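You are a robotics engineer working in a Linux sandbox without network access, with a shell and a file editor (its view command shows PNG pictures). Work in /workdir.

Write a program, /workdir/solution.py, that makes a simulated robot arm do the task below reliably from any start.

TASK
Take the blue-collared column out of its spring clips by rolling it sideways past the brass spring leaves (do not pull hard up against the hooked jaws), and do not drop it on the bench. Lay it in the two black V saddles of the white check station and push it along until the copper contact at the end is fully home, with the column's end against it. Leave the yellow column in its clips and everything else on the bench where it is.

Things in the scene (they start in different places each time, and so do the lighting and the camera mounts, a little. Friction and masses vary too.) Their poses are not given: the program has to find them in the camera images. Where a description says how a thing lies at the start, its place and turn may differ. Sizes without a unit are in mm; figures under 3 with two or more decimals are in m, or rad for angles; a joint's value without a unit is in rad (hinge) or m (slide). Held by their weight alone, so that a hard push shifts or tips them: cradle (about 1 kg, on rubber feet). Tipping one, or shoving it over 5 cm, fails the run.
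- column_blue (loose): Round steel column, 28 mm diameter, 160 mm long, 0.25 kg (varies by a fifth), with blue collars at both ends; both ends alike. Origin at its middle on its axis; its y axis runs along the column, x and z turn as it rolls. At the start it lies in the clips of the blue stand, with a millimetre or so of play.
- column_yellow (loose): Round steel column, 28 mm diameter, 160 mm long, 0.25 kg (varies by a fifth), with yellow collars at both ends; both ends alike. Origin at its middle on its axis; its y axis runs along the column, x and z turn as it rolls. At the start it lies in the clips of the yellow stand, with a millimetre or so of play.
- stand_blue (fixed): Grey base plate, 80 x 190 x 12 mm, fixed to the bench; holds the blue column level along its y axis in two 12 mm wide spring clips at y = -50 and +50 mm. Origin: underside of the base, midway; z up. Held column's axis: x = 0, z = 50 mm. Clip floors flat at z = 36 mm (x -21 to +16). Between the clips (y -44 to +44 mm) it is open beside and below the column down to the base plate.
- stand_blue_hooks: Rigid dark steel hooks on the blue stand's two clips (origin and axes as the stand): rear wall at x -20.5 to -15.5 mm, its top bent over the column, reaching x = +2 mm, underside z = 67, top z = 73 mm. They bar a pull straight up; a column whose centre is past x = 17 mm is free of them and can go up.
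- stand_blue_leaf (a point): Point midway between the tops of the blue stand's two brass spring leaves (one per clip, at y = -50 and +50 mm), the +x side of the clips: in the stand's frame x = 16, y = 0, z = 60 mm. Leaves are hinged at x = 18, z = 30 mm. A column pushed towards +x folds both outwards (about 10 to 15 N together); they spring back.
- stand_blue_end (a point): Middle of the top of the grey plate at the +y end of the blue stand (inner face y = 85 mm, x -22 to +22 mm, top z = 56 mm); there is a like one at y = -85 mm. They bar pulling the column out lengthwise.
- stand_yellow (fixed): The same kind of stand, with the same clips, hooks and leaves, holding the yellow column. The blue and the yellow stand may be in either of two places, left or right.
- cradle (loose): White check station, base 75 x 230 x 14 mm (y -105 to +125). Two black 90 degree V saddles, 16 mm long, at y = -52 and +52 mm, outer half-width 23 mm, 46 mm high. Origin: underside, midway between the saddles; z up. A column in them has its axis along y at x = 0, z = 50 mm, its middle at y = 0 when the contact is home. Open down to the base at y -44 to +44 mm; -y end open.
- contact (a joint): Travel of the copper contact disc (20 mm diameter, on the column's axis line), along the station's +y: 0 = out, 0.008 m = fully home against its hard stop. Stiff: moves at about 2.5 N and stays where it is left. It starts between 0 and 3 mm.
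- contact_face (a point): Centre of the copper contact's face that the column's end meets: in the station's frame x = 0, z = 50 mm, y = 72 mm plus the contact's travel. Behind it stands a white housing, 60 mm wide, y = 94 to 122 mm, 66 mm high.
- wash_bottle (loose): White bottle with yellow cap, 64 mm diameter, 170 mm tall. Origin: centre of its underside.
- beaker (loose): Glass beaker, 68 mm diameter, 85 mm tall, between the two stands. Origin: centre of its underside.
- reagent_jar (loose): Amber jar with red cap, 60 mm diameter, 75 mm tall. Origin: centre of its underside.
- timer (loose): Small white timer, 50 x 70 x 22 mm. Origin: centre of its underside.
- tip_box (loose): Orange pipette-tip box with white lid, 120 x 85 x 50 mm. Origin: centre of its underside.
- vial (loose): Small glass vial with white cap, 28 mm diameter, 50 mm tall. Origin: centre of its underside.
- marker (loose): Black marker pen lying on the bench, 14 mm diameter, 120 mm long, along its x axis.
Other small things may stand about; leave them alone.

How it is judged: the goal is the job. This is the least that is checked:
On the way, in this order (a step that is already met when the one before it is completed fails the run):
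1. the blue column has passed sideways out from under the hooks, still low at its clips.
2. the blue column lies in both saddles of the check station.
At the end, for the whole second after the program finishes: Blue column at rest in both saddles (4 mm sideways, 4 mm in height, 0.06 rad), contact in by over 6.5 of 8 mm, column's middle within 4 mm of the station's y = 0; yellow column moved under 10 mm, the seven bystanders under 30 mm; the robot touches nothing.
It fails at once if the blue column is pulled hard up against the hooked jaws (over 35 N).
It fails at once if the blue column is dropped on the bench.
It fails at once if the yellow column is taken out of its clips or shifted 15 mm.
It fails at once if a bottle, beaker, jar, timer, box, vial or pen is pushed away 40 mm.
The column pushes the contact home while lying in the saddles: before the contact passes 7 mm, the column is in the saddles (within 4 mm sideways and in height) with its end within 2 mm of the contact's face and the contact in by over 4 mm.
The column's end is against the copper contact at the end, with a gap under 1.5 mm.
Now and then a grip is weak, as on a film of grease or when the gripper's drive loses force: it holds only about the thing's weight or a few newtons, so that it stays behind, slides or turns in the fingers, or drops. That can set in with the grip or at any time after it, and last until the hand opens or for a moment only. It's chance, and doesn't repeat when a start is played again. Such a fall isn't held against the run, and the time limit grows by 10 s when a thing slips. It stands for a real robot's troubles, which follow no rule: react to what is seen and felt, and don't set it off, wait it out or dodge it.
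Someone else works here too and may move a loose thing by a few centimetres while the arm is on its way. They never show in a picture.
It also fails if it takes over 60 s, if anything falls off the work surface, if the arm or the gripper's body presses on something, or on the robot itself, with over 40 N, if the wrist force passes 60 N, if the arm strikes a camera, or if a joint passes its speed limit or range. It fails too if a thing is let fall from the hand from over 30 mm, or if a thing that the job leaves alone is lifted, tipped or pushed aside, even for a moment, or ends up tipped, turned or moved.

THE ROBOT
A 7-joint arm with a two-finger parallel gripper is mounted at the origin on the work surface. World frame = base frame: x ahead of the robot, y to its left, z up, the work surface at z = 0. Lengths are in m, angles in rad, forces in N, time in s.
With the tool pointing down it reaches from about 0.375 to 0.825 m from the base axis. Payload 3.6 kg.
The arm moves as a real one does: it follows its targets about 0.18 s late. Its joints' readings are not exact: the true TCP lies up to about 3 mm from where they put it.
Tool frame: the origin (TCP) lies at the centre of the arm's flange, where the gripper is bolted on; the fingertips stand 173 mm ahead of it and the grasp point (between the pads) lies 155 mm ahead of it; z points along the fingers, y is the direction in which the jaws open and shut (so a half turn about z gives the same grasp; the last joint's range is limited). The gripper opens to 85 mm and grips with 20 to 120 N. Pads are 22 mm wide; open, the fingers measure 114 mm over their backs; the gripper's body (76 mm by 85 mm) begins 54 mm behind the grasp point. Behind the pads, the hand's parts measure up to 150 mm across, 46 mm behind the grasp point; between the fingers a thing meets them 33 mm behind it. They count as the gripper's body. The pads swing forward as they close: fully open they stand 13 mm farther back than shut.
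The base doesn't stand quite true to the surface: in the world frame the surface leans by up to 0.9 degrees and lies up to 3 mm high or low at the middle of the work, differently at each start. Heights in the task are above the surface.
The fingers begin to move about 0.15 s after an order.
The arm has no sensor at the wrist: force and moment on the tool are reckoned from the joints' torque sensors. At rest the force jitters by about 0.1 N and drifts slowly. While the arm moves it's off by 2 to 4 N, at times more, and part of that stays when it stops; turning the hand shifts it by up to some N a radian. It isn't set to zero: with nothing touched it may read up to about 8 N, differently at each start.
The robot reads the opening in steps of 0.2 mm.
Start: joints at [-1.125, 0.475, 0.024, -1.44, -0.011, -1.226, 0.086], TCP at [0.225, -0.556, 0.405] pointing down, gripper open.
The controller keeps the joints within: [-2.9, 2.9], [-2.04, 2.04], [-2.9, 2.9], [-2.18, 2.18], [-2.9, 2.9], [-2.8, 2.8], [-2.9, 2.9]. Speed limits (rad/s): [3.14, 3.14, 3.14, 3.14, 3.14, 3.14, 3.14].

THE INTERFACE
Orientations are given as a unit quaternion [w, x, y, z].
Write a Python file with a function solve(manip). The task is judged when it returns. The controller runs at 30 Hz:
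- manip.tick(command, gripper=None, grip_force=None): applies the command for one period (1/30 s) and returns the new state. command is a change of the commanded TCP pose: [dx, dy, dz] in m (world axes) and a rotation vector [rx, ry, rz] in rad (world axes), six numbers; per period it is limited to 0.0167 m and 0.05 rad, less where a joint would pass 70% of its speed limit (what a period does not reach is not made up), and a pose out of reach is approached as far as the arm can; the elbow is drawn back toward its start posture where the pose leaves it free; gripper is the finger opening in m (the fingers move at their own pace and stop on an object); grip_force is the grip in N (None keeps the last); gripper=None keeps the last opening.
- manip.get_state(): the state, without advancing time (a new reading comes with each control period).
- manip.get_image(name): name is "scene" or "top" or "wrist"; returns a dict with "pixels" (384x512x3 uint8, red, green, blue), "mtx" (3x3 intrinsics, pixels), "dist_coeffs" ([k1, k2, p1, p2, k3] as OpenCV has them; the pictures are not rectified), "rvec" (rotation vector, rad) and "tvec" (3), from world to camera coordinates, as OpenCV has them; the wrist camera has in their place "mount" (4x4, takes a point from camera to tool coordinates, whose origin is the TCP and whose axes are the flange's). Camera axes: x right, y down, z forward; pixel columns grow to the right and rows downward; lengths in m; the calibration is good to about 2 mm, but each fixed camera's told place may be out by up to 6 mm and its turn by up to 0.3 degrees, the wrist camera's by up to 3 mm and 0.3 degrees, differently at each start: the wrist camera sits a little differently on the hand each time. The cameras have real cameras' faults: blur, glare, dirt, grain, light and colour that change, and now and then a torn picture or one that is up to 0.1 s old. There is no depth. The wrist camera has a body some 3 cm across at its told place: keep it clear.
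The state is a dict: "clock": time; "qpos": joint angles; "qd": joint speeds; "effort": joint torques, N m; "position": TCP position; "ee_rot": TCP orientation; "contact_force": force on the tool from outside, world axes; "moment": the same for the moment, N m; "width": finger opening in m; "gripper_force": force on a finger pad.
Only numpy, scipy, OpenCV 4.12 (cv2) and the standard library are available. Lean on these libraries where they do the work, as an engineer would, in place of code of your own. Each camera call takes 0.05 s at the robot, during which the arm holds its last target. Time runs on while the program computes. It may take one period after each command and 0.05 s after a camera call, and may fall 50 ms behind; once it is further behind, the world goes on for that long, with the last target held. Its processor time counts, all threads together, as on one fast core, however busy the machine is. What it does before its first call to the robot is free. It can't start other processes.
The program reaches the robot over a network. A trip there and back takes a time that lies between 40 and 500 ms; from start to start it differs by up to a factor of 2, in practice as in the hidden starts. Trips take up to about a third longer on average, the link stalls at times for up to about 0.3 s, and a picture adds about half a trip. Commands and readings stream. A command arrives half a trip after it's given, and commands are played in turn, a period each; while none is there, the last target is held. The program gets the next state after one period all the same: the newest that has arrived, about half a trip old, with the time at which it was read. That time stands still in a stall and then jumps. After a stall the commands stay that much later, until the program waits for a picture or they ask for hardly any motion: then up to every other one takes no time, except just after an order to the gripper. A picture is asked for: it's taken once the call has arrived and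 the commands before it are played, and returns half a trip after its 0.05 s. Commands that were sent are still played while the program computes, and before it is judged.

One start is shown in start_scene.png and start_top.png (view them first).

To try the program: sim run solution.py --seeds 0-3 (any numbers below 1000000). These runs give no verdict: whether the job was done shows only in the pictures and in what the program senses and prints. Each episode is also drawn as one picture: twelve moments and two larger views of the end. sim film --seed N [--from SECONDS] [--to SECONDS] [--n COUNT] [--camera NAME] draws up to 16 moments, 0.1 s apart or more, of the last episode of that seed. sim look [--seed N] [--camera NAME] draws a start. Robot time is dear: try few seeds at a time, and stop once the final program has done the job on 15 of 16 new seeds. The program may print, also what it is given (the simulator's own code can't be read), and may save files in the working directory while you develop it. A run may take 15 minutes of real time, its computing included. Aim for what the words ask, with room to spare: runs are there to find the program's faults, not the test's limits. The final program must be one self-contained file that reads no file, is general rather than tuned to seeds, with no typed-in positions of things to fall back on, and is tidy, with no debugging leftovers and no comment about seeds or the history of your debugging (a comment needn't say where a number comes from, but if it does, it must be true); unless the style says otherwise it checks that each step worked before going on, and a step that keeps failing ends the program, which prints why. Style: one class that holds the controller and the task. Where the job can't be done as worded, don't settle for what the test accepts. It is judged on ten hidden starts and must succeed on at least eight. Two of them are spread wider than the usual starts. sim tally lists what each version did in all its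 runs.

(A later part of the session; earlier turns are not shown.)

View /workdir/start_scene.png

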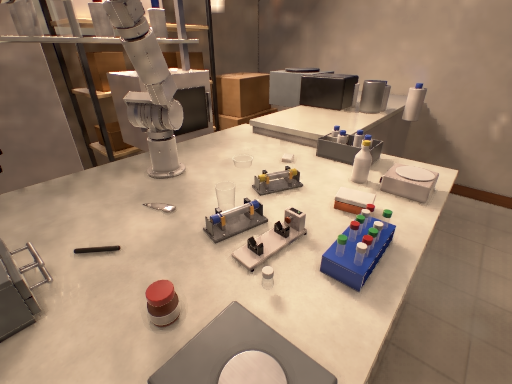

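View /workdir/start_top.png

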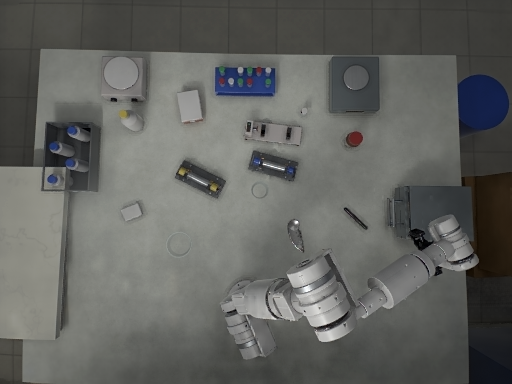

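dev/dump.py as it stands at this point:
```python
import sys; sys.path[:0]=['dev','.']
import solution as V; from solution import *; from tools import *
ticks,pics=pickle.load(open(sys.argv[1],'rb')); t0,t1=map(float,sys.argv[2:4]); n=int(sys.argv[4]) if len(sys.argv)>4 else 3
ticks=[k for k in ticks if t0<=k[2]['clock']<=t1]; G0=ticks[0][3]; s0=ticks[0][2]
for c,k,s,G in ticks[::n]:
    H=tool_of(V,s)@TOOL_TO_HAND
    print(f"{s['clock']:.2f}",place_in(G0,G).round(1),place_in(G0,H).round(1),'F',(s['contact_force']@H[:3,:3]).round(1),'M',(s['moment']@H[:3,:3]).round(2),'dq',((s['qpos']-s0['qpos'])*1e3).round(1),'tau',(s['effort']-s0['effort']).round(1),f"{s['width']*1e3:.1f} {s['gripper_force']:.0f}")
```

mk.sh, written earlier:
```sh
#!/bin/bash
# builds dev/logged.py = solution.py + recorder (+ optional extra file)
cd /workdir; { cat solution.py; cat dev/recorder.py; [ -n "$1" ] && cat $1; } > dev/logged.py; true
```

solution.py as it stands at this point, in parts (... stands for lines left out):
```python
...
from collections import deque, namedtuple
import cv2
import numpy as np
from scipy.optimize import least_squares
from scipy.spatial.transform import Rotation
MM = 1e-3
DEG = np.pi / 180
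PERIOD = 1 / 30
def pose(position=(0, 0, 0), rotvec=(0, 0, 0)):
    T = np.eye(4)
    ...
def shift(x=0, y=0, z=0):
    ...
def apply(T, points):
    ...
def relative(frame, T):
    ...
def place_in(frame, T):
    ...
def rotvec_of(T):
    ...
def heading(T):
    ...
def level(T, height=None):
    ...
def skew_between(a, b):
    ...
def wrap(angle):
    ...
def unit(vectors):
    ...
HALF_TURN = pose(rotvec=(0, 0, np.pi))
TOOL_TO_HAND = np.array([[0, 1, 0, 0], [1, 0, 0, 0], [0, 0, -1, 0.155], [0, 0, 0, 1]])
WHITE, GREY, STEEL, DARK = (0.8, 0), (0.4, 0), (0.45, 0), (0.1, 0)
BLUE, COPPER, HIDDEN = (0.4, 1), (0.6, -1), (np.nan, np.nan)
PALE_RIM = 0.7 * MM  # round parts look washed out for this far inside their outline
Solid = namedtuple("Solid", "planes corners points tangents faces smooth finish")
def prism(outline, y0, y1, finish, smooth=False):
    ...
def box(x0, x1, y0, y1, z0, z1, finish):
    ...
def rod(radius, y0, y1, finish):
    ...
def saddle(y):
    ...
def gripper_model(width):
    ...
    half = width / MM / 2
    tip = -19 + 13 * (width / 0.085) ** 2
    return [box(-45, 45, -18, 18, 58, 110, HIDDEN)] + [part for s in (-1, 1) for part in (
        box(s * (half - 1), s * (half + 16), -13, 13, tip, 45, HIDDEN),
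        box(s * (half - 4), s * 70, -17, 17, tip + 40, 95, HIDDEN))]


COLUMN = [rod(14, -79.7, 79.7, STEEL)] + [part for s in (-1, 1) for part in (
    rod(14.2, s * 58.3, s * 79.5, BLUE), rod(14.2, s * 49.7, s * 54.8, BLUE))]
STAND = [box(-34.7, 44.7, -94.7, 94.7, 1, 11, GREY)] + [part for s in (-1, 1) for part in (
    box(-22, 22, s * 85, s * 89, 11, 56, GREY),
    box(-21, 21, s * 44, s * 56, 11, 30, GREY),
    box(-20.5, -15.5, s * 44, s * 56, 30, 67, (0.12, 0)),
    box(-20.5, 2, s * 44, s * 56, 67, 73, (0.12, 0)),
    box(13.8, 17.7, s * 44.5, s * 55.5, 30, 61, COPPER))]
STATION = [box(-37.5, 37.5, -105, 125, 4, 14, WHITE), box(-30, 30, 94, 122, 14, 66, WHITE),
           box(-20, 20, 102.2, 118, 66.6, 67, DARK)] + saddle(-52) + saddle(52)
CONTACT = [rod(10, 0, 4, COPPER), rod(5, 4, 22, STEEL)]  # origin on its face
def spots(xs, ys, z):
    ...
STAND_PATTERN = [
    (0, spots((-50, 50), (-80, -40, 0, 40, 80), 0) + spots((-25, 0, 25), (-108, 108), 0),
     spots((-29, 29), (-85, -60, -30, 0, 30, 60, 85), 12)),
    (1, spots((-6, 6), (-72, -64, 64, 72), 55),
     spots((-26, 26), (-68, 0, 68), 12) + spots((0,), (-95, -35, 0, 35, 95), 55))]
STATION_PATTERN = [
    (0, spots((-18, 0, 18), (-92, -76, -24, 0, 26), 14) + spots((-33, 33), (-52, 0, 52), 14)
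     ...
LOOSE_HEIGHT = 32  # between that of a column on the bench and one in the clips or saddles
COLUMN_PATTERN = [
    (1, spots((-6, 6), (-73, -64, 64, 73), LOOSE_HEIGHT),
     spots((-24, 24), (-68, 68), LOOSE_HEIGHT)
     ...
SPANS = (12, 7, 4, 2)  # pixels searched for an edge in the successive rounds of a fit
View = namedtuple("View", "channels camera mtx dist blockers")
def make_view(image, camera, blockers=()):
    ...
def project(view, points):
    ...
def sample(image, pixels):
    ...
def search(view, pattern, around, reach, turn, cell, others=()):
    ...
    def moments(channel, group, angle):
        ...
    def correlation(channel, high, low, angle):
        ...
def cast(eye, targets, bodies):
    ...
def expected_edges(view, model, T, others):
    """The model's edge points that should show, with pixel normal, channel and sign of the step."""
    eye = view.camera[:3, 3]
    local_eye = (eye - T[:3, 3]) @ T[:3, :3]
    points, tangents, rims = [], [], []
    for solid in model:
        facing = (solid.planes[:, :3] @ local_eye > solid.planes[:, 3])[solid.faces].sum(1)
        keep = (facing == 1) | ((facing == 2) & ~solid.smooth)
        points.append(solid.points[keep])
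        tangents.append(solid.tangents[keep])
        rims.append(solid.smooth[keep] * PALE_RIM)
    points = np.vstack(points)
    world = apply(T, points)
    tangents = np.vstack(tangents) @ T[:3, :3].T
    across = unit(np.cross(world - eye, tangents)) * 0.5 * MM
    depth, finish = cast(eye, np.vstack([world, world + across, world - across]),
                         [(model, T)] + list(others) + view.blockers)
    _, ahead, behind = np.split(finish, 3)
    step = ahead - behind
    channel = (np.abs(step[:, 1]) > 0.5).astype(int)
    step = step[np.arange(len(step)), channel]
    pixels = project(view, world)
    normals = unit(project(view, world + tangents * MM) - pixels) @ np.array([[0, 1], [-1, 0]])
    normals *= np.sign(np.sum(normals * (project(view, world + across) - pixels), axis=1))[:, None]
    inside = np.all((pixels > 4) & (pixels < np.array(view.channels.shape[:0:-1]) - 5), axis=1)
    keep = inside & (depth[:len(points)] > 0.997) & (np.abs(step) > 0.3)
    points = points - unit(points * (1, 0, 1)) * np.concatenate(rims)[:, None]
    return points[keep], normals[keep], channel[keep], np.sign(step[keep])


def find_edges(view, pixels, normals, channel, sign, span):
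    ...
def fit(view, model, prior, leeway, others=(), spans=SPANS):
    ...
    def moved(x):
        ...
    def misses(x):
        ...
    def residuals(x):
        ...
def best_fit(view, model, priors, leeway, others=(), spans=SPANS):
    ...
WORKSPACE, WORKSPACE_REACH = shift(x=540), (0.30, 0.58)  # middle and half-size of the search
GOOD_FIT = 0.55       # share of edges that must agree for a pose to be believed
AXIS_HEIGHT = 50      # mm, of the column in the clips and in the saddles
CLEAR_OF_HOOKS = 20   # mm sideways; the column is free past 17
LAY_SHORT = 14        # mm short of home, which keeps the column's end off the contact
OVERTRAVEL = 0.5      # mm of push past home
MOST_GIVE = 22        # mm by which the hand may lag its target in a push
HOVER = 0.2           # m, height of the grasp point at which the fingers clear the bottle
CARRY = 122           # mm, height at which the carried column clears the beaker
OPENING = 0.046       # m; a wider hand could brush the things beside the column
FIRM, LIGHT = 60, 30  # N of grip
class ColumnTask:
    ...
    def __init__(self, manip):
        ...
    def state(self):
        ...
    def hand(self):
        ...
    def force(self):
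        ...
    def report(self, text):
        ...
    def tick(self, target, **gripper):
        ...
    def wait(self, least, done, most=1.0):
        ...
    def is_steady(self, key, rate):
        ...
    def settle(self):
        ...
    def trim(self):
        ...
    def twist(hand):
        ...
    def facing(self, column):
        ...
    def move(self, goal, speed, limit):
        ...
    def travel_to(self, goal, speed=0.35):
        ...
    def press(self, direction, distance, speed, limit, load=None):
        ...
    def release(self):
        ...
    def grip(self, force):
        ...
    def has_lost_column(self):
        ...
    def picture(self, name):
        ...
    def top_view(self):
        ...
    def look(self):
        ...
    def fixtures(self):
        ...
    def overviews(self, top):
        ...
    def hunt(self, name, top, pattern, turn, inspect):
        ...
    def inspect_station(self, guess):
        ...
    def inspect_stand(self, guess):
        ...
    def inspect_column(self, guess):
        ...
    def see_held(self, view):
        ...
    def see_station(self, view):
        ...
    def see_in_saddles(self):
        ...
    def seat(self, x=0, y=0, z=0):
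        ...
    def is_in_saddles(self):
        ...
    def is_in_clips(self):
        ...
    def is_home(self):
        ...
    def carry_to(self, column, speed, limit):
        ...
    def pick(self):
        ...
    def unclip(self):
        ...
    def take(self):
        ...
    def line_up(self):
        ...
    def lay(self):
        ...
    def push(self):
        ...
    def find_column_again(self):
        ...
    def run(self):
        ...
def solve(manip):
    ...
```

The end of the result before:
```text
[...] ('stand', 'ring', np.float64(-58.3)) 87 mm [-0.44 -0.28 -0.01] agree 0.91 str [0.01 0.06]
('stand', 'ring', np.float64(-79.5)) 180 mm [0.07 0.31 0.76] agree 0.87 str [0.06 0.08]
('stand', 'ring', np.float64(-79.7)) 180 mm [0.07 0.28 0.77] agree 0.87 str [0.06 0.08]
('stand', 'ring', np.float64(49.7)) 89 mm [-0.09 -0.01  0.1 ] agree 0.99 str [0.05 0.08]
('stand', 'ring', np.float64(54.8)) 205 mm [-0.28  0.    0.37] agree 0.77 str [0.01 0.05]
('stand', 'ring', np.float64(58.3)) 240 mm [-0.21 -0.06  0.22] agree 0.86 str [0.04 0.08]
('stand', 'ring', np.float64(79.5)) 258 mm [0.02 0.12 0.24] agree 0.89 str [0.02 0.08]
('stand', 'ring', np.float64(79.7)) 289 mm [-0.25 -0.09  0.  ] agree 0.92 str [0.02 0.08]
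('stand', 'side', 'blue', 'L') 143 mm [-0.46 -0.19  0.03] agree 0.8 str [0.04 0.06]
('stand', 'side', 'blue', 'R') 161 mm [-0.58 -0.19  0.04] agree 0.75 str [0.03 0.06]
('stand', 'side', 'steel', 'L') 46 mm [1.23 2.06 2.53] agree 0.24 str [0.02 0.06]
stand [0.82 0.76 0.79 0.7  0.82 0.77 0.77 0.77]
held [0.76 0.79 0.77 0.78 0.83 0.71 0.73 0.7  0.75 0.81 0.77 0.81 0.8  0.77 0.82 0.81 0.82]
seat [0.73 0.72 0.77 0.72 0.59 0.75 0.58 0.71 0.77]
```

```bash
cd /workdir; python3 - <<'E'
s=open('solution.py').read()
def rep(a,b):
    global s
    assert s.count(a)==1,a
    s=s.replace(a,b)
rep('''COLUMN = [rod(14, -79.7, 79.7, STEEL)] + [part for s in (-1, 1) for part in (
    rod(14.2, s * 58.3, s * 79.5, BLUE), rod(14.2, s * 49.7, s * 54.8, BLUE))]
''','''COLUMN = [rod(14, -70, 70, STEEL)] + [part for s in (-1, 1) for part in (
    rod(14.2, s * 49.7, s * 54.8, BLUE), rod(14.2, s * 58.3, s * 79.6, BLUE),
    rod(14.1, s * 79.6, s * 79.65, HIDDEN))]  # the end faces change colour with the viewpoint
''')
rep("        keep = (facing == 1) | ((facing == 2) & ~solid.smooth)\n","        keep = ((facing == 1) | ((facing == 2) & ~solid.smooth)) & (solid.finish is not HIDDEN)\n")
open('solution.py','w').write(s)
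E
python3 dev/resid.py data/run_*.pkl | tail -3; dev/mk.sh; time sim run dev/logged.py --seeds 4,21,42,11
```

```text
stand [0.79 0.75 0.75 0.7  0.81 0.72 0.74 0.73]
held [0.74 0.78 0.76 0.78 0.81 0.68 0.72 0.74 0.78 0.81 0.76 0.78 0.8  0.79 0.79 0.81 0.78]
seat [0.8  0.76 0.85 0.81 0.75 0.81 0.78 0.8  0.82]
seed 4: ran (30.62 s, 0.82 s of it while the program computed)
  peaks (forces smoothed over 0.04 s; joint_speed as a share of its limit): {'wrist_N': 15.83, 'joint_speed': 0.29}
  printed:
      4.6 s  DBG station fit 0.90
      7.3 s  DBG stand fit 0.87 0.74
      7.3 s  DBG stand fit 0.39 0.49
      9.0 s  DBG pick fit 0.78 [ 0.8  2.  50.6] err [-0.4 -0.3 -0.4]
     11.2 s  DBG grip 0.0265 58.9
     11.7 s  DBG held fit 0.74 [0.2 0.6 1.2] [ 0.1 -0.  -0.2] w 0.0265 59.0
     13.6 s  DBG held fit 0.70 [-0.2  0.6  1. ] [ 0.2 -0.  -0.3] w 0.0265 60.0
     13.6 s  DBG unclip [21.8  4.1 52.2] [-8.3  5.4  9.1]
     17.4 s  DBG held fit 0.75 [0.3 0.9 1.4] [ 0.3 -0.  -0.1] w 0.0265 59.3
     17.4 s  DBG station fit 0.85 [ 0.2 -0.6  0.4] [ 0.   0.  -0.1]
     18.6 s  DBG held fit 0.74 [0.3 0.8 1.2] [ 0.4 -0.  -0.1] w 0.0265 59.3
     18.6 s  DBG station fit 0.85 [-0.1 -0.4  0.4] [ 0.  0. -0.]
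     21.6 s  DBG at seat [  0.3 -14.    0. ] [-9.4  3.9 18. ]
     23.8 s  DBG station fit 0.89 [ 0.3 -0.2  0.2] [ 0.  -0.   0.1]
     23.8 s  DBG seat fit 0.83 0.72 [ -0.1 -14.   50. ] travel 2.6
     25.7 s  DBG grip 0.0271 30.1
     27.5 s  DBG pushed [ 4.3 -4.9  1.4] z 5.9 [0.1 2.  0. ]
     29.2 s  DBG station fit 0.85 [0.5 2.2 0.1] [0.  0.  0.1]
     29.2 s  DBG seat fit 0.81 0.76 [-0.1  0.3 49.9] travel 7.9
     29.2 s  done: the contact is in by 7.9 mm
    /workdir/data/run_21562380.pkl trip 0.061
seed 21: ran (30.62 s, 0.85 s of it while the program computed)
  peaks (forces smoothed over 0.04 s; joint_speed as a share of its limit): {'wrist_N': 16.73, 'joint_speed': 0.21}
  printed:
      4.0 s  DBG station fit 0.90
      6.7 s  DBG stand fit 0.77 0.81
      6.7 s  DBG stand fit 0.38 0.37
      8.4 s  DBG pick fit 0.80 [ 0.6 -0.7 50.2] err [-0.6 -0.3 -0.8]
     10.7 s  DBG grip 0.0263 59.2
     11.3 s  DBG held fit 0.77 [0.2 0.5 0.7] [-0.   0.1 -0.4] w 0.0263 59.0
     13.1 s  DBG held fit 0.82 [0.  0.5 0.4] [ 0.   0.1 -0.3] w 0.0263 60.1
     13.1 s  DBG unclip [22.   2.5 51.9] [-12.4   3.3   7.4]
     17.3 s  DBG held fit 0.86 [0.4 0.8 1.1] [ 0.2  0.1 -0.4] w 0.0263 59.3
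     17.3 s  DBG station fit 1.00 [ 0.  -2.   0.3] [ 0.   0.  -0.1]
     18.6 s  DBG held fit 0.81 [0.4 0.9 1.1] [ 0.3  0.1 -0.4] w 0.0263 59.3
     18.6 s  DBG station fit 1.00 [-0.2  0.2  0.3] [ 0. -0.  0.]
     21.6 s  DBG at seat [  0.2 -13.5   0.3] [-7.4  4.2 16.6]
     23.4 s  DBG station fit 0.97 [-0.2 -2.4 -0. ] [-0.   0.  -0.2]
     23.4 s  DBG seat fit 0.78 0.67 [ -0.1 -13.7  50. ] travel 1.8
     25.4 s  DBG grip 0.0271 29.9
     27.4 s  DBG pushed [ 3.3 -6.4 -2.3] z 4.2 [0.  2.2 0. ]
     29.2 s  DBG station fit 0.90 [0.7 4.6 0.2] [0.  0.  0.2]
     29.2 s  DBG seat fit 0.77 0.90 [ 0.   0.3 49.9] travel 7.9
     29.2 s  done: the contact is in by 7.9 mm
    /workdir/data/run_21562267.pkl trip 0.067
seed 42: ran (31.38 s, 1.3 s of it while the program computed)
  peaks (forces smoothed over 0.04 s; joint_speed as a share of its limit): {'wrist_N': 23.38, 'joint_speed': 0.22}
  printed:
      4.1 s  DBG station fit 0.83
      6.6 s  DBG stand fit 0.77 0.86
      6.6 s  DBG stand fit 0.48 0.50
      8.3 s  DBG pick fit 0.71 [ 0.7 -0.1 50.7] err [-1.2 -0.8 -0.9]
     10.6 s  DBG grip 0.0263 59.1
     11.2 s  DBG held fit 0.79 [-1.  -0.4  0. ] [ 0.   0.  -0.3] w 0.0263 59.1
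     13.1 s  DBG held fit 0.88 [-1.1 -0.3  0.1] [ 0.1  0.  -0.3] w 0.0263 60.1
     13.1 s  DBG unclip [22.2  1.4 50.8] [-11.7  -1.7  12.7]
     17.2 s  DBG held fit 0.83 [-0.9 -0.1  0.6] [ 0.2  0.  -0.2] w 0.0263 59.1
     17.2 s  DBG station fit 0.94 [1.2 0.6 0.5] [ 0.  -0.   0.2]
     18.3 s  DBG held fit 0.85 [-0.9 -0.1  0.5] [ 0.3  0.  -0.3] w 0.0263 59.1
     18.3 s  DBG station fit 0.94 [-0.3 -1.5  0.5] [ 0.  -0.  -0.1]
     21.4 s  DBG at seat [ -0.  -13.8   0.3] [-7.4  1.8 19.1]
     23.4 s  DBG station fit 0.76 [-0.2 -0.4  0. ] [ 0.   0.  -0.1]
     23.4 s  DBG seat fit 0.85 0.70 [ -0.1 -13.6  50. ] travel 0.5
     25.3 s  DBG grip 0.0271 30.3
     27.7 s  DBG pushed [-1.7 -1.9 -5.4] z -2.2 [ 0.1 13.9  2.3]
     29.2 s  DBG station fit 0.71 [-0.2 14.   0.4] [ 0.  -0.  -0.2]
     29.2 s  DBG seat fit 0.27 0.00 [ 0.  15.  49.9] travel 23.0
     29.8 s  DBG station fit 0.71 [-0.2  0.2 -0.3] [ 0.  0. -0.]
     29.8 s  DBG seat fit 0.83 0.67 [ 0.1 -0.  49.9] travel 7.6
     29.8 s  done: the contact is in by 7.6 mm
    /workdir/data/run_21562243.pkl trip 0.056
seed 11: ran (30.07 s, 0.82 s of it while the program computed)
  peaks (forces smoothed over 0.04 s; joint_speed as a share of its limit): {'wrist_N': 22.22, 'joint_speed': 0.36}
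  printed:
      4.2 s  DBG station fit 0.86
      6.7 s  DBG stand fit 0.85 0.85
      6.7 s  DBG stand fit 0.42 0.49
      8.5 s  DBG pick fit 0.83 [ 0.3 -3.3 48. ] err [ 0.5 -1.9 -0.8]
     10.7 s  DBG grip 0.0263 58.7
     11.2 s  DBG held fit 0.82 [ 1.   1.2 -0.2] [ 0.1 -0.1 -0.2] w 0.0263 58.8
     13.1 s  DBG held fit 0.78 [ 0.6  1.1 -1.1] [ 0.1 -0.1 -0.2] w 0.0263 59.6
     13.1 s  DBG unclip [21.4  2.  47.5] [-10.6   6.2   6.1]
     17.2 s  DBG held fit 0.84 [ 0.9  1.5 -0.4] [ 0.2 -0.1 -0. ] w 0.0263 59.1
     17.2 s  DBG station fit 0.83 [-0.1  0.1  0.3] [-0.  0.  0.]
     18.3 s  DBG held fit 0.86 [ 1.   1.5 -0.3] [ 0.3 -0.1 -0. ] w 0.0263 59.1
     18.3 s  DBG station fit 0.84 [-0.3 -0.4  0.2] [-0.  0.  0.]
     21.4 s  DBG at seat [  0.2 -14.7   0. ] [-9.1  3.5 24.9]
     23.4 s  DBG station fit 0.86 [ 0.8 -0.   0.2] [-0.  -0.   0.1]
     23.4 s  DBG seat fit 0.90 0.74 [ -0.2 -14.7  50. ] travel 0.3
     25.3 s  DBG grip 0.0271 29.7
     27.1 s  DBG pushed [ 2.1 -2.8 -1.7] z 0.7 [1.1 2.  0.1]
     28.6 s  DBG station fit 0.86 [2.4 1.6 0.2] [-0.  -0.   0.2]
     28.6 s  DBG seat fit 0.88 0.78 [-0.2  0.2 49.9] travel 7.8
     28.6 s  done: the contact is in by 7.8 mm
    /workdir/data/run_21562184.pkl trip 0.044
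seed 4 drawn, picture: /workdir/pics/film_12_4.png
seed 11 drawn, picture: /workdir/pics/film_12_11.png
seed 21 drawn, picture: /workdir/pics/film_12_21.png
seed 42 drawn, picture: /workdir/pics/film_12_42.png
4 run

real	1m29.877s
user	0m0.043s
sys	0m0.018s
```

```bash
cd /workdir; python3 dev/dump.py data/run_21562243.pkl 25.1 28 2| cut -c1-170; echo; python3 dev/dump.py data/run_21562267.pkl 25.2 27.8 2| cut -c1-170
```

```text
25.10 [0. 0. 0.] [0.6 0.4 0.3] F [-3.4 -1.3 -0.5] M [-0.17  0.23  0.42] dq [0. 0. 0. 0. 0. 0. 0.] tau [0. 0. 0. 0. 0. 0. 0.] 37.7 0
25.16 [0. 0. 0.] [0.6 0.4 0.3] F [-3.1 -1.7 -0.5] M [-0.19  0.23  0.36] dq [-0.  0.  0.  0. -0.  0.  0.] tau [ 0.1 -0.   0.1 -0.1  0.  -0.  -0.1] 29.0 0
25.23 [0. 0. 0.] [0.1 0.4 0.4] F [-2.4 -1.5  3.4] M [-0.12  0.14  0.21] dq [-0.1 -0.1  0.   0.1 -0.2 -1.8  0.1] tau [ 0.3  0.4  0.4 -0.5  0.  -0.1 -0.2] 27.1 30
25.30 [0. 0. 0.] [0.1 0.4 0.4] F [-2.3 -1.7  2.9] M [-0.13  0.16  0.16] dq [-0.1 -0.1  0.   0.1 -0.2 -1.8  0.1] tau [ 0.4  0.4  0.6 -0.5  0.  -0.2 -0.2] 27.1 30
25.37 [0. 0. 0.] [0.1 0.4 0.4] F [-2.5 -1.8  3.3] M [-0.13  0.18  0.17] dq [-0.  -0.1  0.   0.1 -0.2 -1.8  0.1] tau [ 0.3  0.6  0.5 -0.7  0.  -0.2 -0.2] 27.1 30
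25.43 [0.  1.3 0. ] [0.1 0.4 0.4] F [-2.5 -1.8  3.2] M [-0.14  0.17  0.14] dq [-0.  -0.1  0.   0.1 -0.2 -1.8  0.1] tau [ 0.3  0.7  0.6 -0.8 -0.  -0.2 -0.2] 27.1 30
25.49 [0.  2.7 0.1] [0.1 0.4 0.4] F [-2.4 -1.9  3.2] M [-0.14  0.17  0.14] dq [-0.  -0.1  0.   0.1 -0.2 -1.8  0.1] tau [ 1.2  0.6  0.7 -1.  -0.  -0.1 -0.2] 27.1 30
25.57 [0.  4.  0.1] [0.1 0.4 0.4] F [-2.4 -1.7  3.5] M [-0.14  0.19  0.13] dq [-0.  -0.1  0.   0.1 -0.2 -1.8  0.1] tau [ 4.9 -0.6  0.5 -1.6  0.  -0.2 -0. ] 27.1 30
25.63 [0.  5.3 0.1] [0.1 0.4 0.3] F [-2.8 -2.2  5.7] M [-0.35  0.29  0.28] dq [ 0.2 -0.2 -0.1 -0.3 -0.6 -1.1  1.1] tau [ 5.9 -2.3  0.1 -1.7  0.4 -0.1  0.1] 27.1 30
25.70 [0.  6.7 0.2] [0.1 0.4 0.3] F [-2.9 -2.5  7.9] M [-0.33  0.23  0.39] dq [ 0.4 -0.2 -0.1 -0.7 -1.2 -0.6  1.8] tau [ 5.7 -3.6 -0.3 -2.3  0.6 -0.1  0.2] 27.1 31
25.76 [0.  8.  0.3] [0.1 0.4 0.2] F [-2.9 -2.5 10.2] M [-0.29  0.2   0.37] dq [ 0.4 -0.3 -0.1 -1.  -1.2 -0.1  1.9] tau [ 5.7 -4.9 -0.5 -3.   0.7 -0.1  0.2] 27.1 31
25.83 [0.  9.3 0.4] [0.1 0.4 0.2] F [-2.5 -0.8 13.4] M [-0.13  0.15  0.51] dq [ 0.5 -0.4 -0.1 -1.3 -1.3  0.5  2.9] tau [ 4.9 -6.5 -1.5 -3.9  0.7 -0.2  0.4] 27.1 31
25.90 [ 0.  10.7  0.6] [0.1 0.4 0.2] F [-2.9 -1.7 14.7] M [-0.21  0.22  0.44] dq [ 1.  -0.5 -0.1 -1.8 -2.8  1.   4.9] tau [ 5.7 -8.7 -1.  -4.   0.9 -0.1  0.3] 27.1 31
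25.97 [ 0.  12.   0.8] [0.1 0.5 0.1] F [-2.5 -3.6 14.8] M [-0.69  0.33  0.32] dq [ 2.5 -0.5 -0.2 -2.4 -6.3  1.5  7.3] tau [  5.3 -11.   -1.6  -4.3   1.1  -0.1   0.2] 27.1
26.03 [ 0.  13.3  1. ] [0.1 0.5 0.1] F [-2.2 -2.7 15.4] M [-0.73  0.37  0.47] dq [ 3.9 -0.5 -1.5 -2.9 -6.7  2.6  9. ] tau [  5.4 -13.4  -2.5  -4.5   1.2  -0.1   0.3] 27.1
26.10 [ 0.  14.7  1.2] [0.1 0.5 0.1] F [-1.5 -3.6 14.3] M [-0.6   0.22  0.31] dq [ 6.  -0.7 -3.7 -3.8 -6.7  4.5 10.7] tau [  6.3 -12.8  -2.4  -4.6   1.2  -0.4   0.2] 27.1
26.17 [ 0.  16.   1.4] [0.  0.6 0.2] F [-1.  -5.8 12.6] M [-0.92 -0.06  0.52] dq [ 7.7 -1.  -5.  -4.6 -7.2  5.8 12.6] tau [  7.8 -13.9  -1.6  -4.7   1.5  -0.7   0.4] 27.1
26.23 [ 0.  17.3  1.6] [0.  1.4 0.2] F [-1.8 -5.1 11.9] M [-0.79 -0.1   0.73] dq [ 9.3 -1.3 -5.3 -5.2 -7.2  6.2 14.3] tau [  7.4 -14.1  -2.   -4.3   1.6  -0.6   0.6] 27.1
26.30 [ 0.  18.7  1.8] [0.  3.1 0.2] F [-1.9 -4.5 11.2] M [-0.67 -0.16  0.82] dq [11.9 -1.8 -5.3 -6.1 -7.1  6.4 16.8] tau [  6.7 -14.5  -2.4  -4.    1.7  -0.6   0.7] 27.1
26.36 [ 0. 20.  2.] [0.  4.4 0.2] F [-1.4 -4.7 10.8] M [-0.54 -0.33  0.6 ] dq [14.  -2.2 -5.3 -6.8 -7.1  6.5 18.7] tau [  7.  -14.6  -2.2  -4.4   1.7  -0.9   0.5] 27.1 31
26.43 [ 0.  21.3  2.2] [0.  5.9 0.3] F [-0.3 -4.   9.2] M [-0.52 -0.34  0.56] dq [16.4 -2.6 -5.2 -7.6 -7.1  6.6 20.8] tau [  6.3 -15.5  -2.8  -4.3   1.7  -1.    0.4] 27.1
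26.49 [ 0.  22.4  2.4] [0.1 7.5 0.3] F [-0.8 -3.7  8.2] M [-0.74 -0.23  0.68] dq [18.7 -3.1 -4.9 -8.5 -7.1  6.7 23.1] tau [  6.1 -16.2  -3.2  -3.7   1.8  -0.8   0.5] 27.1
26.57 [ 0.  23.3  2.6] [0.  8.3 0.3] F [-0.1 -5.9  6. ] M [-0.88 -0.46  0.74] dq [20.9 -3.4 -5.7 -9.2 -7.2  7.4 25.1] tau [  8.  -17.6  -2.   -3.6   2.   -1.1   0.6] 27.1
26.63 [ 0.  24.   2.7] [-0.   9.6  0.3] F [-0.1 -5.7  6.8] M [-0.55 -0.6   0.6 ] dq [23.  -3.8 -5.7 -9.9 -7.1  7.4 27.2] tau [  7.1 -17.   -2.5  -4.1   1.9  -1.4   0.5] 2
26.70 [ 0.  24.7  2.8] [-0.2 10.7  0.3] F [-0.  -5.2  7. ] M [-0.5  -0.56  0.44] dq [ 24.8  -4.3  -5.8 -10.8  -7.1   7.4  29.2] tau [  7.3 -16.8  -3.   -4.1   1.8  -1.6  
26.77 [ 0.  25.2  2.9] [-0.3 11.8  0.3] F [ 0.3 -5.8  5.9] M [-0.51 -0.58  0.3 ] dq [ 26.5  -4.6  -5.7 -11.4  -7.1   7.4  30.7] tau [  7.5 -17.4  -2.7  -4.    1.9  -1.7  
26.83 [ 0.  25.5  3. ] [-0.3 12.7  0.4] F [ 0.3 -7.   3.1] M [-0.99 -0.23  0.11] dq [ 28.   -4.9  -5.7 -11.9  -7.    7.4  32.1] tau [  8.4 -19.5  -1.8  -3.    2.2  -1.4  
26.90 [ 0.  25.8  3.1] [-0.3 13.5  0.4] F [-1.7 -6.2  2.1] M [-1.05 -0.04  0.56] dq [ 29.2  -5.1  -5.7 -12.3  -7.    7.4  33.2] tau [  7.7 -20.4  -2.3  -1.6   2.5  -1.   
26.97 [ 0.  26.1  3.1] [-0.3 14.3  0.4] F [-1.5 -7.1  2.2] M [-1.06 -0.06  0.29] dq [ 30.2  -5.3  -5.4 -12.7  -7.    7.4  34.2] tau [  8.6 -20.3  -1.7  -1.9   2.5  -1.2  
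27.03 [ 0.  26.3  3.1] [-0.3 15.   0.4] F [-1.  -7.7  1.9] M [-0.97 -0.18  0.24] dq [ 31.1  -5.6  -5.2 -13.   -6.8   7.4  35.2] tau [  9.5 -21.   -1.1  -2.1   2.8  -1.7  
27.09 [ 0.  26.3  3.1] [-0.5 15.9  0.4] F [-2.5 -6.9  1.5] M [-0.94  0.08  0.35] dq [ 32.3  -5.9  -5.2 -13.6  -6.    7.3  36.1] tau [  8.7 -21.4  -1.2  -1.1   2.7  -1.8  
27.17 [ 0.  26.3  3.1] [-0.9 17.7  0.5] F [-3.4 -6.  -3.5] M [-1.19  0.39  0.58] dq [ 34.4  -6.7  -5.3 -14.5  -3.5   6.4  37.8] tau [  8.4 -24.6  -0.3   0.9   2.7  -1.4  
27.23 [ 0.  26.3  3.1] [-1.  20.6  0.6] F [-4.6 -5.5 -2.7] M [-0.87  0.33  0.56] dq [ 36.7  -7.6  -3.5 -15.2  -1.8   4.9  39. ] tau [  8.2 -24.2   0.4   1.1   2.4  -1.3  
27.30 [ 0.  26.3  3.1] [-0.5 24.8  0.7] F [-4.1 -3.9 -4. ] M [-0.9   0.41  0.67] dq [ 39.6  -8.6  -1.3 -15.4   3.6   4.3  39.3] tau [  4.8 -24.9  -0.1   1.4   2.3  -1.3  
27.36 [ 0.  26.3  3.1] [-0.2 26.5  1.2] F [-3.9 -3.8 -1.6] M [-0.41  0.04  0.63] dq [ 41.9  -9.4  -1.2 -15.4   5.1   3.8  39.5] tau [  4.9 -22.7  -1.1   0.6   1.3  -1.6  
27.43 [ 0.  26.3  3.1] [-0.  27.   1.7] F [-4.1 -3.1 -1.7] M [-0.38  0.02  0.84] dq [ 42.8 -10.3  -1.3 -15.4   4.8   3.7  40.1] tau [  6.1 -23.   -2.6   1.2   0.8  -1.6  
27.49 [ 0.  26.3  3.1] [ 0.1 27.6  2.1] F [-4.4 -1.8 -2.8] M [-0.47  0.22  0.96] dq [ 43.8 -10.9  -1.2 -15.4   5.2   3.4  40.5] tau [  5.1 -23.8  -3.3   2.3   0.6  -1.3  
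27.57 [ 0.  26.3  3.1] [ 0.2 27.9  2.4] F [-4.8 -3.  -3. ] M [-0.58  0.22  0.92] dq [ 44.5 -11.4  -1.3 -15.4   4.6   3.2  40.9] tau [  5.7 -23.8  -3.7   2.8   0.7  -1.3  
27.62 [ 0.  26.3  3.1] [ 0.3 27.9  2.6] F [-4.3 -3.5 -1.5] M [-0.38  0.03  0.79] dq [ 44.8 -11.7  -1.3 -15.4   4.    3.1  41.3] tau [  6.2 -23.   -4.    2.5   0.5  -1.4  
27.70 [ 0.  26.3  3.1] [ 0.3 27.9  2.7] F [-3.9 -2.9 -2.4] M [-0.39  0.12  0.7 ] dq [ 45.1 -11.9  -1.5 -15.4   3.8   2.9  42.1] tau [  5.8 -23.5  -4.    3.1   0.4  -1.4  
27.76 [ 0.  26.3  3.1] [ 0.3 27.9  2.8] F [-3.6 -3.2 -2.8] M [-0.44  0.16  0.51] dq [ 45.3 -12.1  -1.7 -15.4   3.7   2.8  42.4] tau [  6.1 -23.7  -3.8   3.2   0.3  -1.5  
27.82 [ 0.  26.3  3.1] [ 0.3 27.9  2.9] F [-3.2 -2.7 -3.1] M [-0.43  0.2   0.47] dq [ 45.5 -12.1  -1.8 -15.4   3.5   2.8  42.8] tau [  5.9 -23.9  -4.    3.7   0.3  -1.5  
27.90 [ 0.  26.3  3.1] [ 0.3 27.9  2.9] F [-3.4 -2.4 -3.1] M [-0.39  0.21  0.52] dq [ 45.7 -12.2  -2.  -15.4   3.3   2.7  43.2] tau [  5.6 -23.9  -4.3   4.2   0.2  -1.5  
27.97 [ 0.  26.3  3.1] [ 0.4 28.2  3.2] F [-3.6 -0.2  0.5] M [0.04 0.14 0.73] dq [ 46.2 -12.5  -2.  -15.3   3.4   2.5  43.1] tau [  4.2 -21.2  -5.4   4.6  -0.   -1.4   0.

25.22 [0. 0. 0.] [0.6 0.1 0.4] F [-1.7 -0.2  0. ] M [ 0.01 -0.2  -0.27] dq [0. 0. 0. 0. 0. 0. 0.] tau [0. 0. 0. 0. 0. 0. 0.] 35.2 0
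25.27 [0. 0. 0.] [0.4 0.2 0.4] F [-4.4  0.   6.5] M [ 0.19 -0.17 -0.48] dq [ 0.2 -0.1 -0.1 -0.3 -0.  -0.5 -1.3] tau [ 0.2  0.3  0.4  1.9 -0.2  0.3 -0.2] 27.1 32
25.34 [0. 0. 0.] [0.4 0.3 0.5] F [-6.6 -0.4  4.9] M [-0.01  0.15 -0.53] dq [ 0.3 -0.2 -0.1 -0.2 -0.1 -0.6 -1.4] tau [ 0.8  0.5  0.7  0.8 -0.2  0.4 -0.2] 27.1 30
25.42 [0. 0. 0.] [0.4 0.3 0.5] F [-6.4 -0.3  5.7] M [ 0.02  0.14 -0.54] dq [ 0.3 -0.1 -0.1 -0.2 -0.1 -0.6 -1.3] tau [ 0.9  0.4  0.7  0.8 -0.2  0.4 -0.1] 27.1 30
25.48 [-0.   0.7  0.1] [0.4 0.3 0.5] F [-6.6 -0.6  5.4] M [ 0.04  0.12 -0.53] dq [ 0.3 -0.1 -0.1 -0.2 -0.1 -0.6 -1.4] tau [ 1.   0.4  0.7  0.9 -0.2  0.4 -0.1] 27.1 30
25.54 [-0.   2.   0.2] [0.4 0.3 0.5] F [-6.4 -0.4  5.4] M [ 0.    0.14 -0.53] dq [ 0.3 -0.1 -0.1 -0.2 -0.1 -0.6 -1.3] tau [ 1.   0.5  0.6  0.9 -0.2  0.4 -0.1] 27.1 30
25.60 [-0.   3.3  0.3] [0.4 0.3 0.5] F [-6.7 -0.8  5.4] M [-0.02  0.14 -0.53] dq [ 0.3 -0.1 -0.1 -0.2 -0.1 -0.6 -1.3] tau [ 1.3  0.3  0.6  0.8 -0.2  0.4 -0.1] 27.1 30
25.68 [-0.   4.7  0.4] [0.4 0.3 0.5] F [-6.9 -2.1  4.8] M [-0.31  0.19 -0.56] dq [ 0.7 -0.1 -0.2 -0.2 -0.7 -0.6 -0.6] tau [ 2.3 -0.6  0.4  0.4  0.3  0.4 -0. ] 27.1 30
25.75 [-0.   6.   0.5] [0.4 0.5 0.5] F [-5.8 -3.2  3.3] M [-0.26 -0.15 -0.53] dq [ 1.7 -0.1 -0.9 -0.3 -1.  -0.5  0.3] tau [ 3.3 -2.   0.6  0.4  0.5  0.5  0. ] 27.1 30
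25.81 [-0.   7.3  0.6] [0.4 1.2 0.5] F [-5.4 -2.9  3.9] M [-0.27 -0.12 -0.51] dq [ 3.  -0.1 -1.2 -0.5 -1.  -0.5  1.5] tau [ 3.  -3.2  0.7  0.2  0.7  0.6  0. ] 27.1 30
25.88 [-0.   8.7  0.6] [0.4 2.3 0.5] F [-6.4 -1.9  4.7] M [-0.43 -0.11 -0.75] dq [ 5.  -0.1 -1.2 -0.8 -2.1 -0.5  3.9] tau [ 2.1 -4.6  0.8  0.3  0.8  0.8 -0.2] 27.1 30
25.94 [-0.  10.   0.7] [0.4 2.9 0.5] F [-6.2 -2.1  4.8] M [-0.43 -0.01 -0.63] dq [ 7.2 -0.1 -1.5 -1.3 -5.  -0.4  7.5] tau [ 2.1 -6.2  1.2  0.3  1.7  0.8 -0.1] 27.1 30
26.01 [-0.  11.3  0.8] [0.4 3.6 0.4] F [-5.8 -2.6  5.2] M [-0.43 -0.05 -0.62] dq [ 9.3 -0.1 -2.5 -1.6 -5.5 -0.1  9.3] tau [ 2.5 -7.   1.5  0.   2.1  0.7 -0.1] 27.1 30
26.07 [-0.  12.6  0.9] [0.4 4.4 0.4] F [-4.8 -2.3  5. ] M [-0.41 -0.06 -0.53] dq [11.4 -0.2 -3.5 -1.9 -5.6  0.2 10.9] tau [ 2.2 -8.1  1.  -0.3  2.   0.6  0. ] 27.1 30
26.13 [-0.  13.8  1. ] [0.4 5.2 0.4] F [-4.7 -2.1  5. ] M [-0.48 -0.09 -0.57] dq [13.2 -0.2 -4.3 -2.1 -5.5  0.4 12.2] tau [ 1.9 -8.9  0.6 -0.5  2.   0.5 -0. ] 27.1 30
26.21 [-0.  14.9  1.1] [0.4 6.5 0.4] F [-4.  -2.7  7.2] M [-0.58  0.15 -0.36] dq [15.3 -0.2 -4.5 -2.4 -5.6  0.5 14.2] tau [ 2.4 -9.7  0.5 -1.   2.3  0.6  0.2] 27.1 30
26.27 [-0.  15.9  1.2] [0.4 7.7 0.4] F [-5.6 -4.5  7.2] M [-0.36 -0.01 -0.41] dq [17.2 -0.2 -4.5 -2.6 -5.6  0.5 16. ] tau [  3.5 -11.2   0.8  -0.7   2.2   0.5   0.1] 27.1
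26.33 [-0.  16.7  1.3] [0.4 8.5 0.4] F [-6.  -7.9  8.3] M [-0.93 -0.01 -0.44] dq [18.6 -0.3 -4.7 -2.7 -5.9  0.5 17.4] tau [  4.9 -11.4   1.4  -0.9   2.3   0.6   0.1] 27.1
26.41 [-0.  17.4  1.5] [0.4 9.  0.4] F [-4.8 -8.5  8.6] M [-0.92  0.01 -0.28] dq [19.8 -0.3 -5.1 -2.9 -5.9  0.5 18.4] tau [  6.5 -12.2   1.8  -1.4   2.6   0.7   0.3] 27.1
26.48 [-0.  18.1  1.7] [0.4 9.9 0.4] F [-6.  -8.2  9.4] M [-0.94 -0.05 -0.45] dq [21.1 -0.3 -5.2 -3.  -5.9  0.5 19.7] tau [  6.3 -13.    1.9  -1.3   2.5   0.7   0.1] 27.1
26.54 [-0.  18.6  1.8] [ 0.4 10.6  0.3] F [-5.7 -7.4  9.5] M [-0.98 -0.02 -0.46] dq [22.4 -0.3 -5.3 -3.1 -5.9  0.5 20.8] tau [  5.7 -14.3   1.4  -1.3   2.4   0.5   0.1] 2
26.62 [-0.  19.1  2. ] [ 0.4 11.4  0.3] F [-4.9 -7.   9.2] M [-0.98  0.05 -0.39] dq [23.6 -0.3 -5.5 -3.2 -5.9  0.5 22. ] tau [  5.4 -15.7   1.1  -1.4   2.4   0.3   0.2] 2
26.68 [-0.  19.5  2.2] [ 0.4 11.9  0.3] F [-5.7 -6.2 10.2] M [-1.18  0.08 -0.56] dq [24.5 -0.3 -5.6 -3.3 -5.9  0.4 22.8] tau [  5.2 -16.1   1.2  -1.4   2.4   0.3  -0. ] 2
26.74 [-0.  19.8  2.4] [ 0.4 12.5  0.3] F [-5.4 -7.   9.6] M [-1.01  0.09 -0.44] dq [25.4 -0.3 -5.7 -3.4 -5.9  0.4 23.6] tau [  5.5 -17.6   1.3  -1.4   2.4   0.1   0.1] 2
26.81 [-0.  20.   2.6] [ 0.4 12.9  0.3] F [-4.8 -6.7 10.4] M [-1.17  0.25 -0.37] dq [26.1 -0.3 -5.8 -3.4 -5.9  0.4 24.3] tau [  5.  -17.    1.1  -1.6   2.6  -0.    0.2] 2
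26.88 [-0.  20.3  2.8] [ 0.4 13.5  0.4] F [-3.9 -5.7  8.1] M [-1.08  0.16 -0.38] dq [26.9 -0.5 -5.7 -3.6 -5.9  0.5 25. ] tau [  4.3 -18.1   0.8  -1.3   2.6  -0.2   0.2] 2
26.94 [-0.  20.6  3. ] [ 0.4 14.   0.4] F [-4.2 -6.   7.5] M [-1.    0.13 -0.33] dq [27.6 -0.6 -5.7 -3.7 -5.8  0.5 25.7] tau [  4.6 -18.5   1.2  -1.2   2.7  -0.3   0.2] 2
27.01 [-0.  20.8  3.2] [ 0.4 14.4  0.4] F [-4.4 -6.7  5.9] M [-1.09 -0.04 -0.43] dq [28.2 -0.6 -5.7 -3.8 -5.9  0.5 26.3] tau [  4.4 -19.4   1.   -0.7   2.6  -0.5   0.1] 2
27.07 [-0.  21.1  3.3] [ 0.4 14.7  0.4] F [-3.9 -5.8  5.4] M [-1.04 -0.22 -0.54] dq [28.6 -0.7 -5.7 -3.8 -5.8  0.5 26.7] tau [  4.8 -19.8   1.2  -0.7   2.6  -0.6   0. ] 2
27.15 [-0.  21.1  3.3] [ 0.5 15.1  0.4] F [-3.9 -6.3  4.7] M [-0.96 -0.32 -0.51] dq [29.2 -0.7 -5.6 -3.8 -5.8  0.6 27.3] tau [  4.9 -20.2   1.6  -0.6   2.7  -0.8   0. ] 2
27.22 [-0.  21.1  3.3] [ 0.5 15.5  0.4] F [-2.5 -6.5  4.4] M [-0.9  -0.16 -0.27] dq [29.7 -0.7 -5.6 -3.9 -5.7  0.6 27.7] tau [  4.7 -20.7   1.6  -1.    3.   -0.9   0.3] 2
27.27 [-0.  21.1  3.3] [ 0.5 15.8  0.5] F [-2.9 -6.2  3.3] M [-0.78 -0.26 -0.32] dq [30.2 -0.8 -5.6 -3.9 -5.7  0.6 28.1] tau [  4.4 -21.4   1.4  -0.7   2.8  -1.1   0.2] 2
27.34 [-0.  21.1  3.3] [ 0.5 16.   0.5] F [-3.  -6.5  3. ] M [-0.73 -0.28 -0.33] dq [30.5 -0.8 -5.6 -3.9 -5.7  0.6 28.4] tau [  4.7 -21.5   1.6  -0.7   2.9  -1.2   0.2] 2
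27.41 [-0.  21.1  3.3] [ 0.5 16.1  0.5] F [-3.  -6.9  3. ] M [-0.7  -0.29 -0.31] dq [30.6 -0.8 -5.6 -3.9 -5.7  0.6 28.6] tau [  4.9 -21.4   1.7  -0.7   2.9  -1.2   0.2] 2
27.48 [-0.  21.1  3.3] [ 0.5 16.2  0.5] F [-3.1 -6.9  3. ] M [-0.71 -0.29 -0.3 ] dq [30.7 -0.8 -5.6 -3.9 -5.7  0.6 28.6] tau [  5.1 -21.4   1.8  -0.7   2.9  -1.2   0.2] 2
27.54 [-0.  21.1  3.3] [ 0.5 16.2  0.5] F [-3.3 -6.9  2.7] M [-0.66 -0.33 -0.32] dq [30.7 -0.8 -5.6 -3.9 -5.7  0.6 28.7] tau [  5.1 -21.6   1.7  -0.6   2.9  -1.2   0.2] 2
27.61 [-0.  21.1  3.3] [ 0.5 16.2  0.5] F [-3.3 -7.1  2.7] M [-0.63 -0.36 -0.33] dq [30.7 -0.8 -5.6 -3.9 -5.7  0.6 28.7] tau [  5.1 -21.7   1.7  -0.5   2.8  -1.2   0.2] 2
27.68 [-0.  21.1  3.3] [ 0.5 16.2  0.5] F [-3.5 -7.   2.6] M [-0.63 -0.37 -0.35] dq [30.8 -0.8 -5.6 -3.9 -5.7  0.6 28.7] tau [  5.2 -21.7   1.8  -0.5   2.8  -1.2   0.2] 2
27.73 [-0.  21.1  3.3] [ 0.5 17.   0.2] F [-1.8 -3.7  0.7] M [-0.16 -0.3  -0.33] dq [30.8 -0.7 -5.4 -3.9 -2.6  0.8 28.6] tau [  4.4 -22.2   1.4  -0.8   2.1  -1.3   0.2] 2
```

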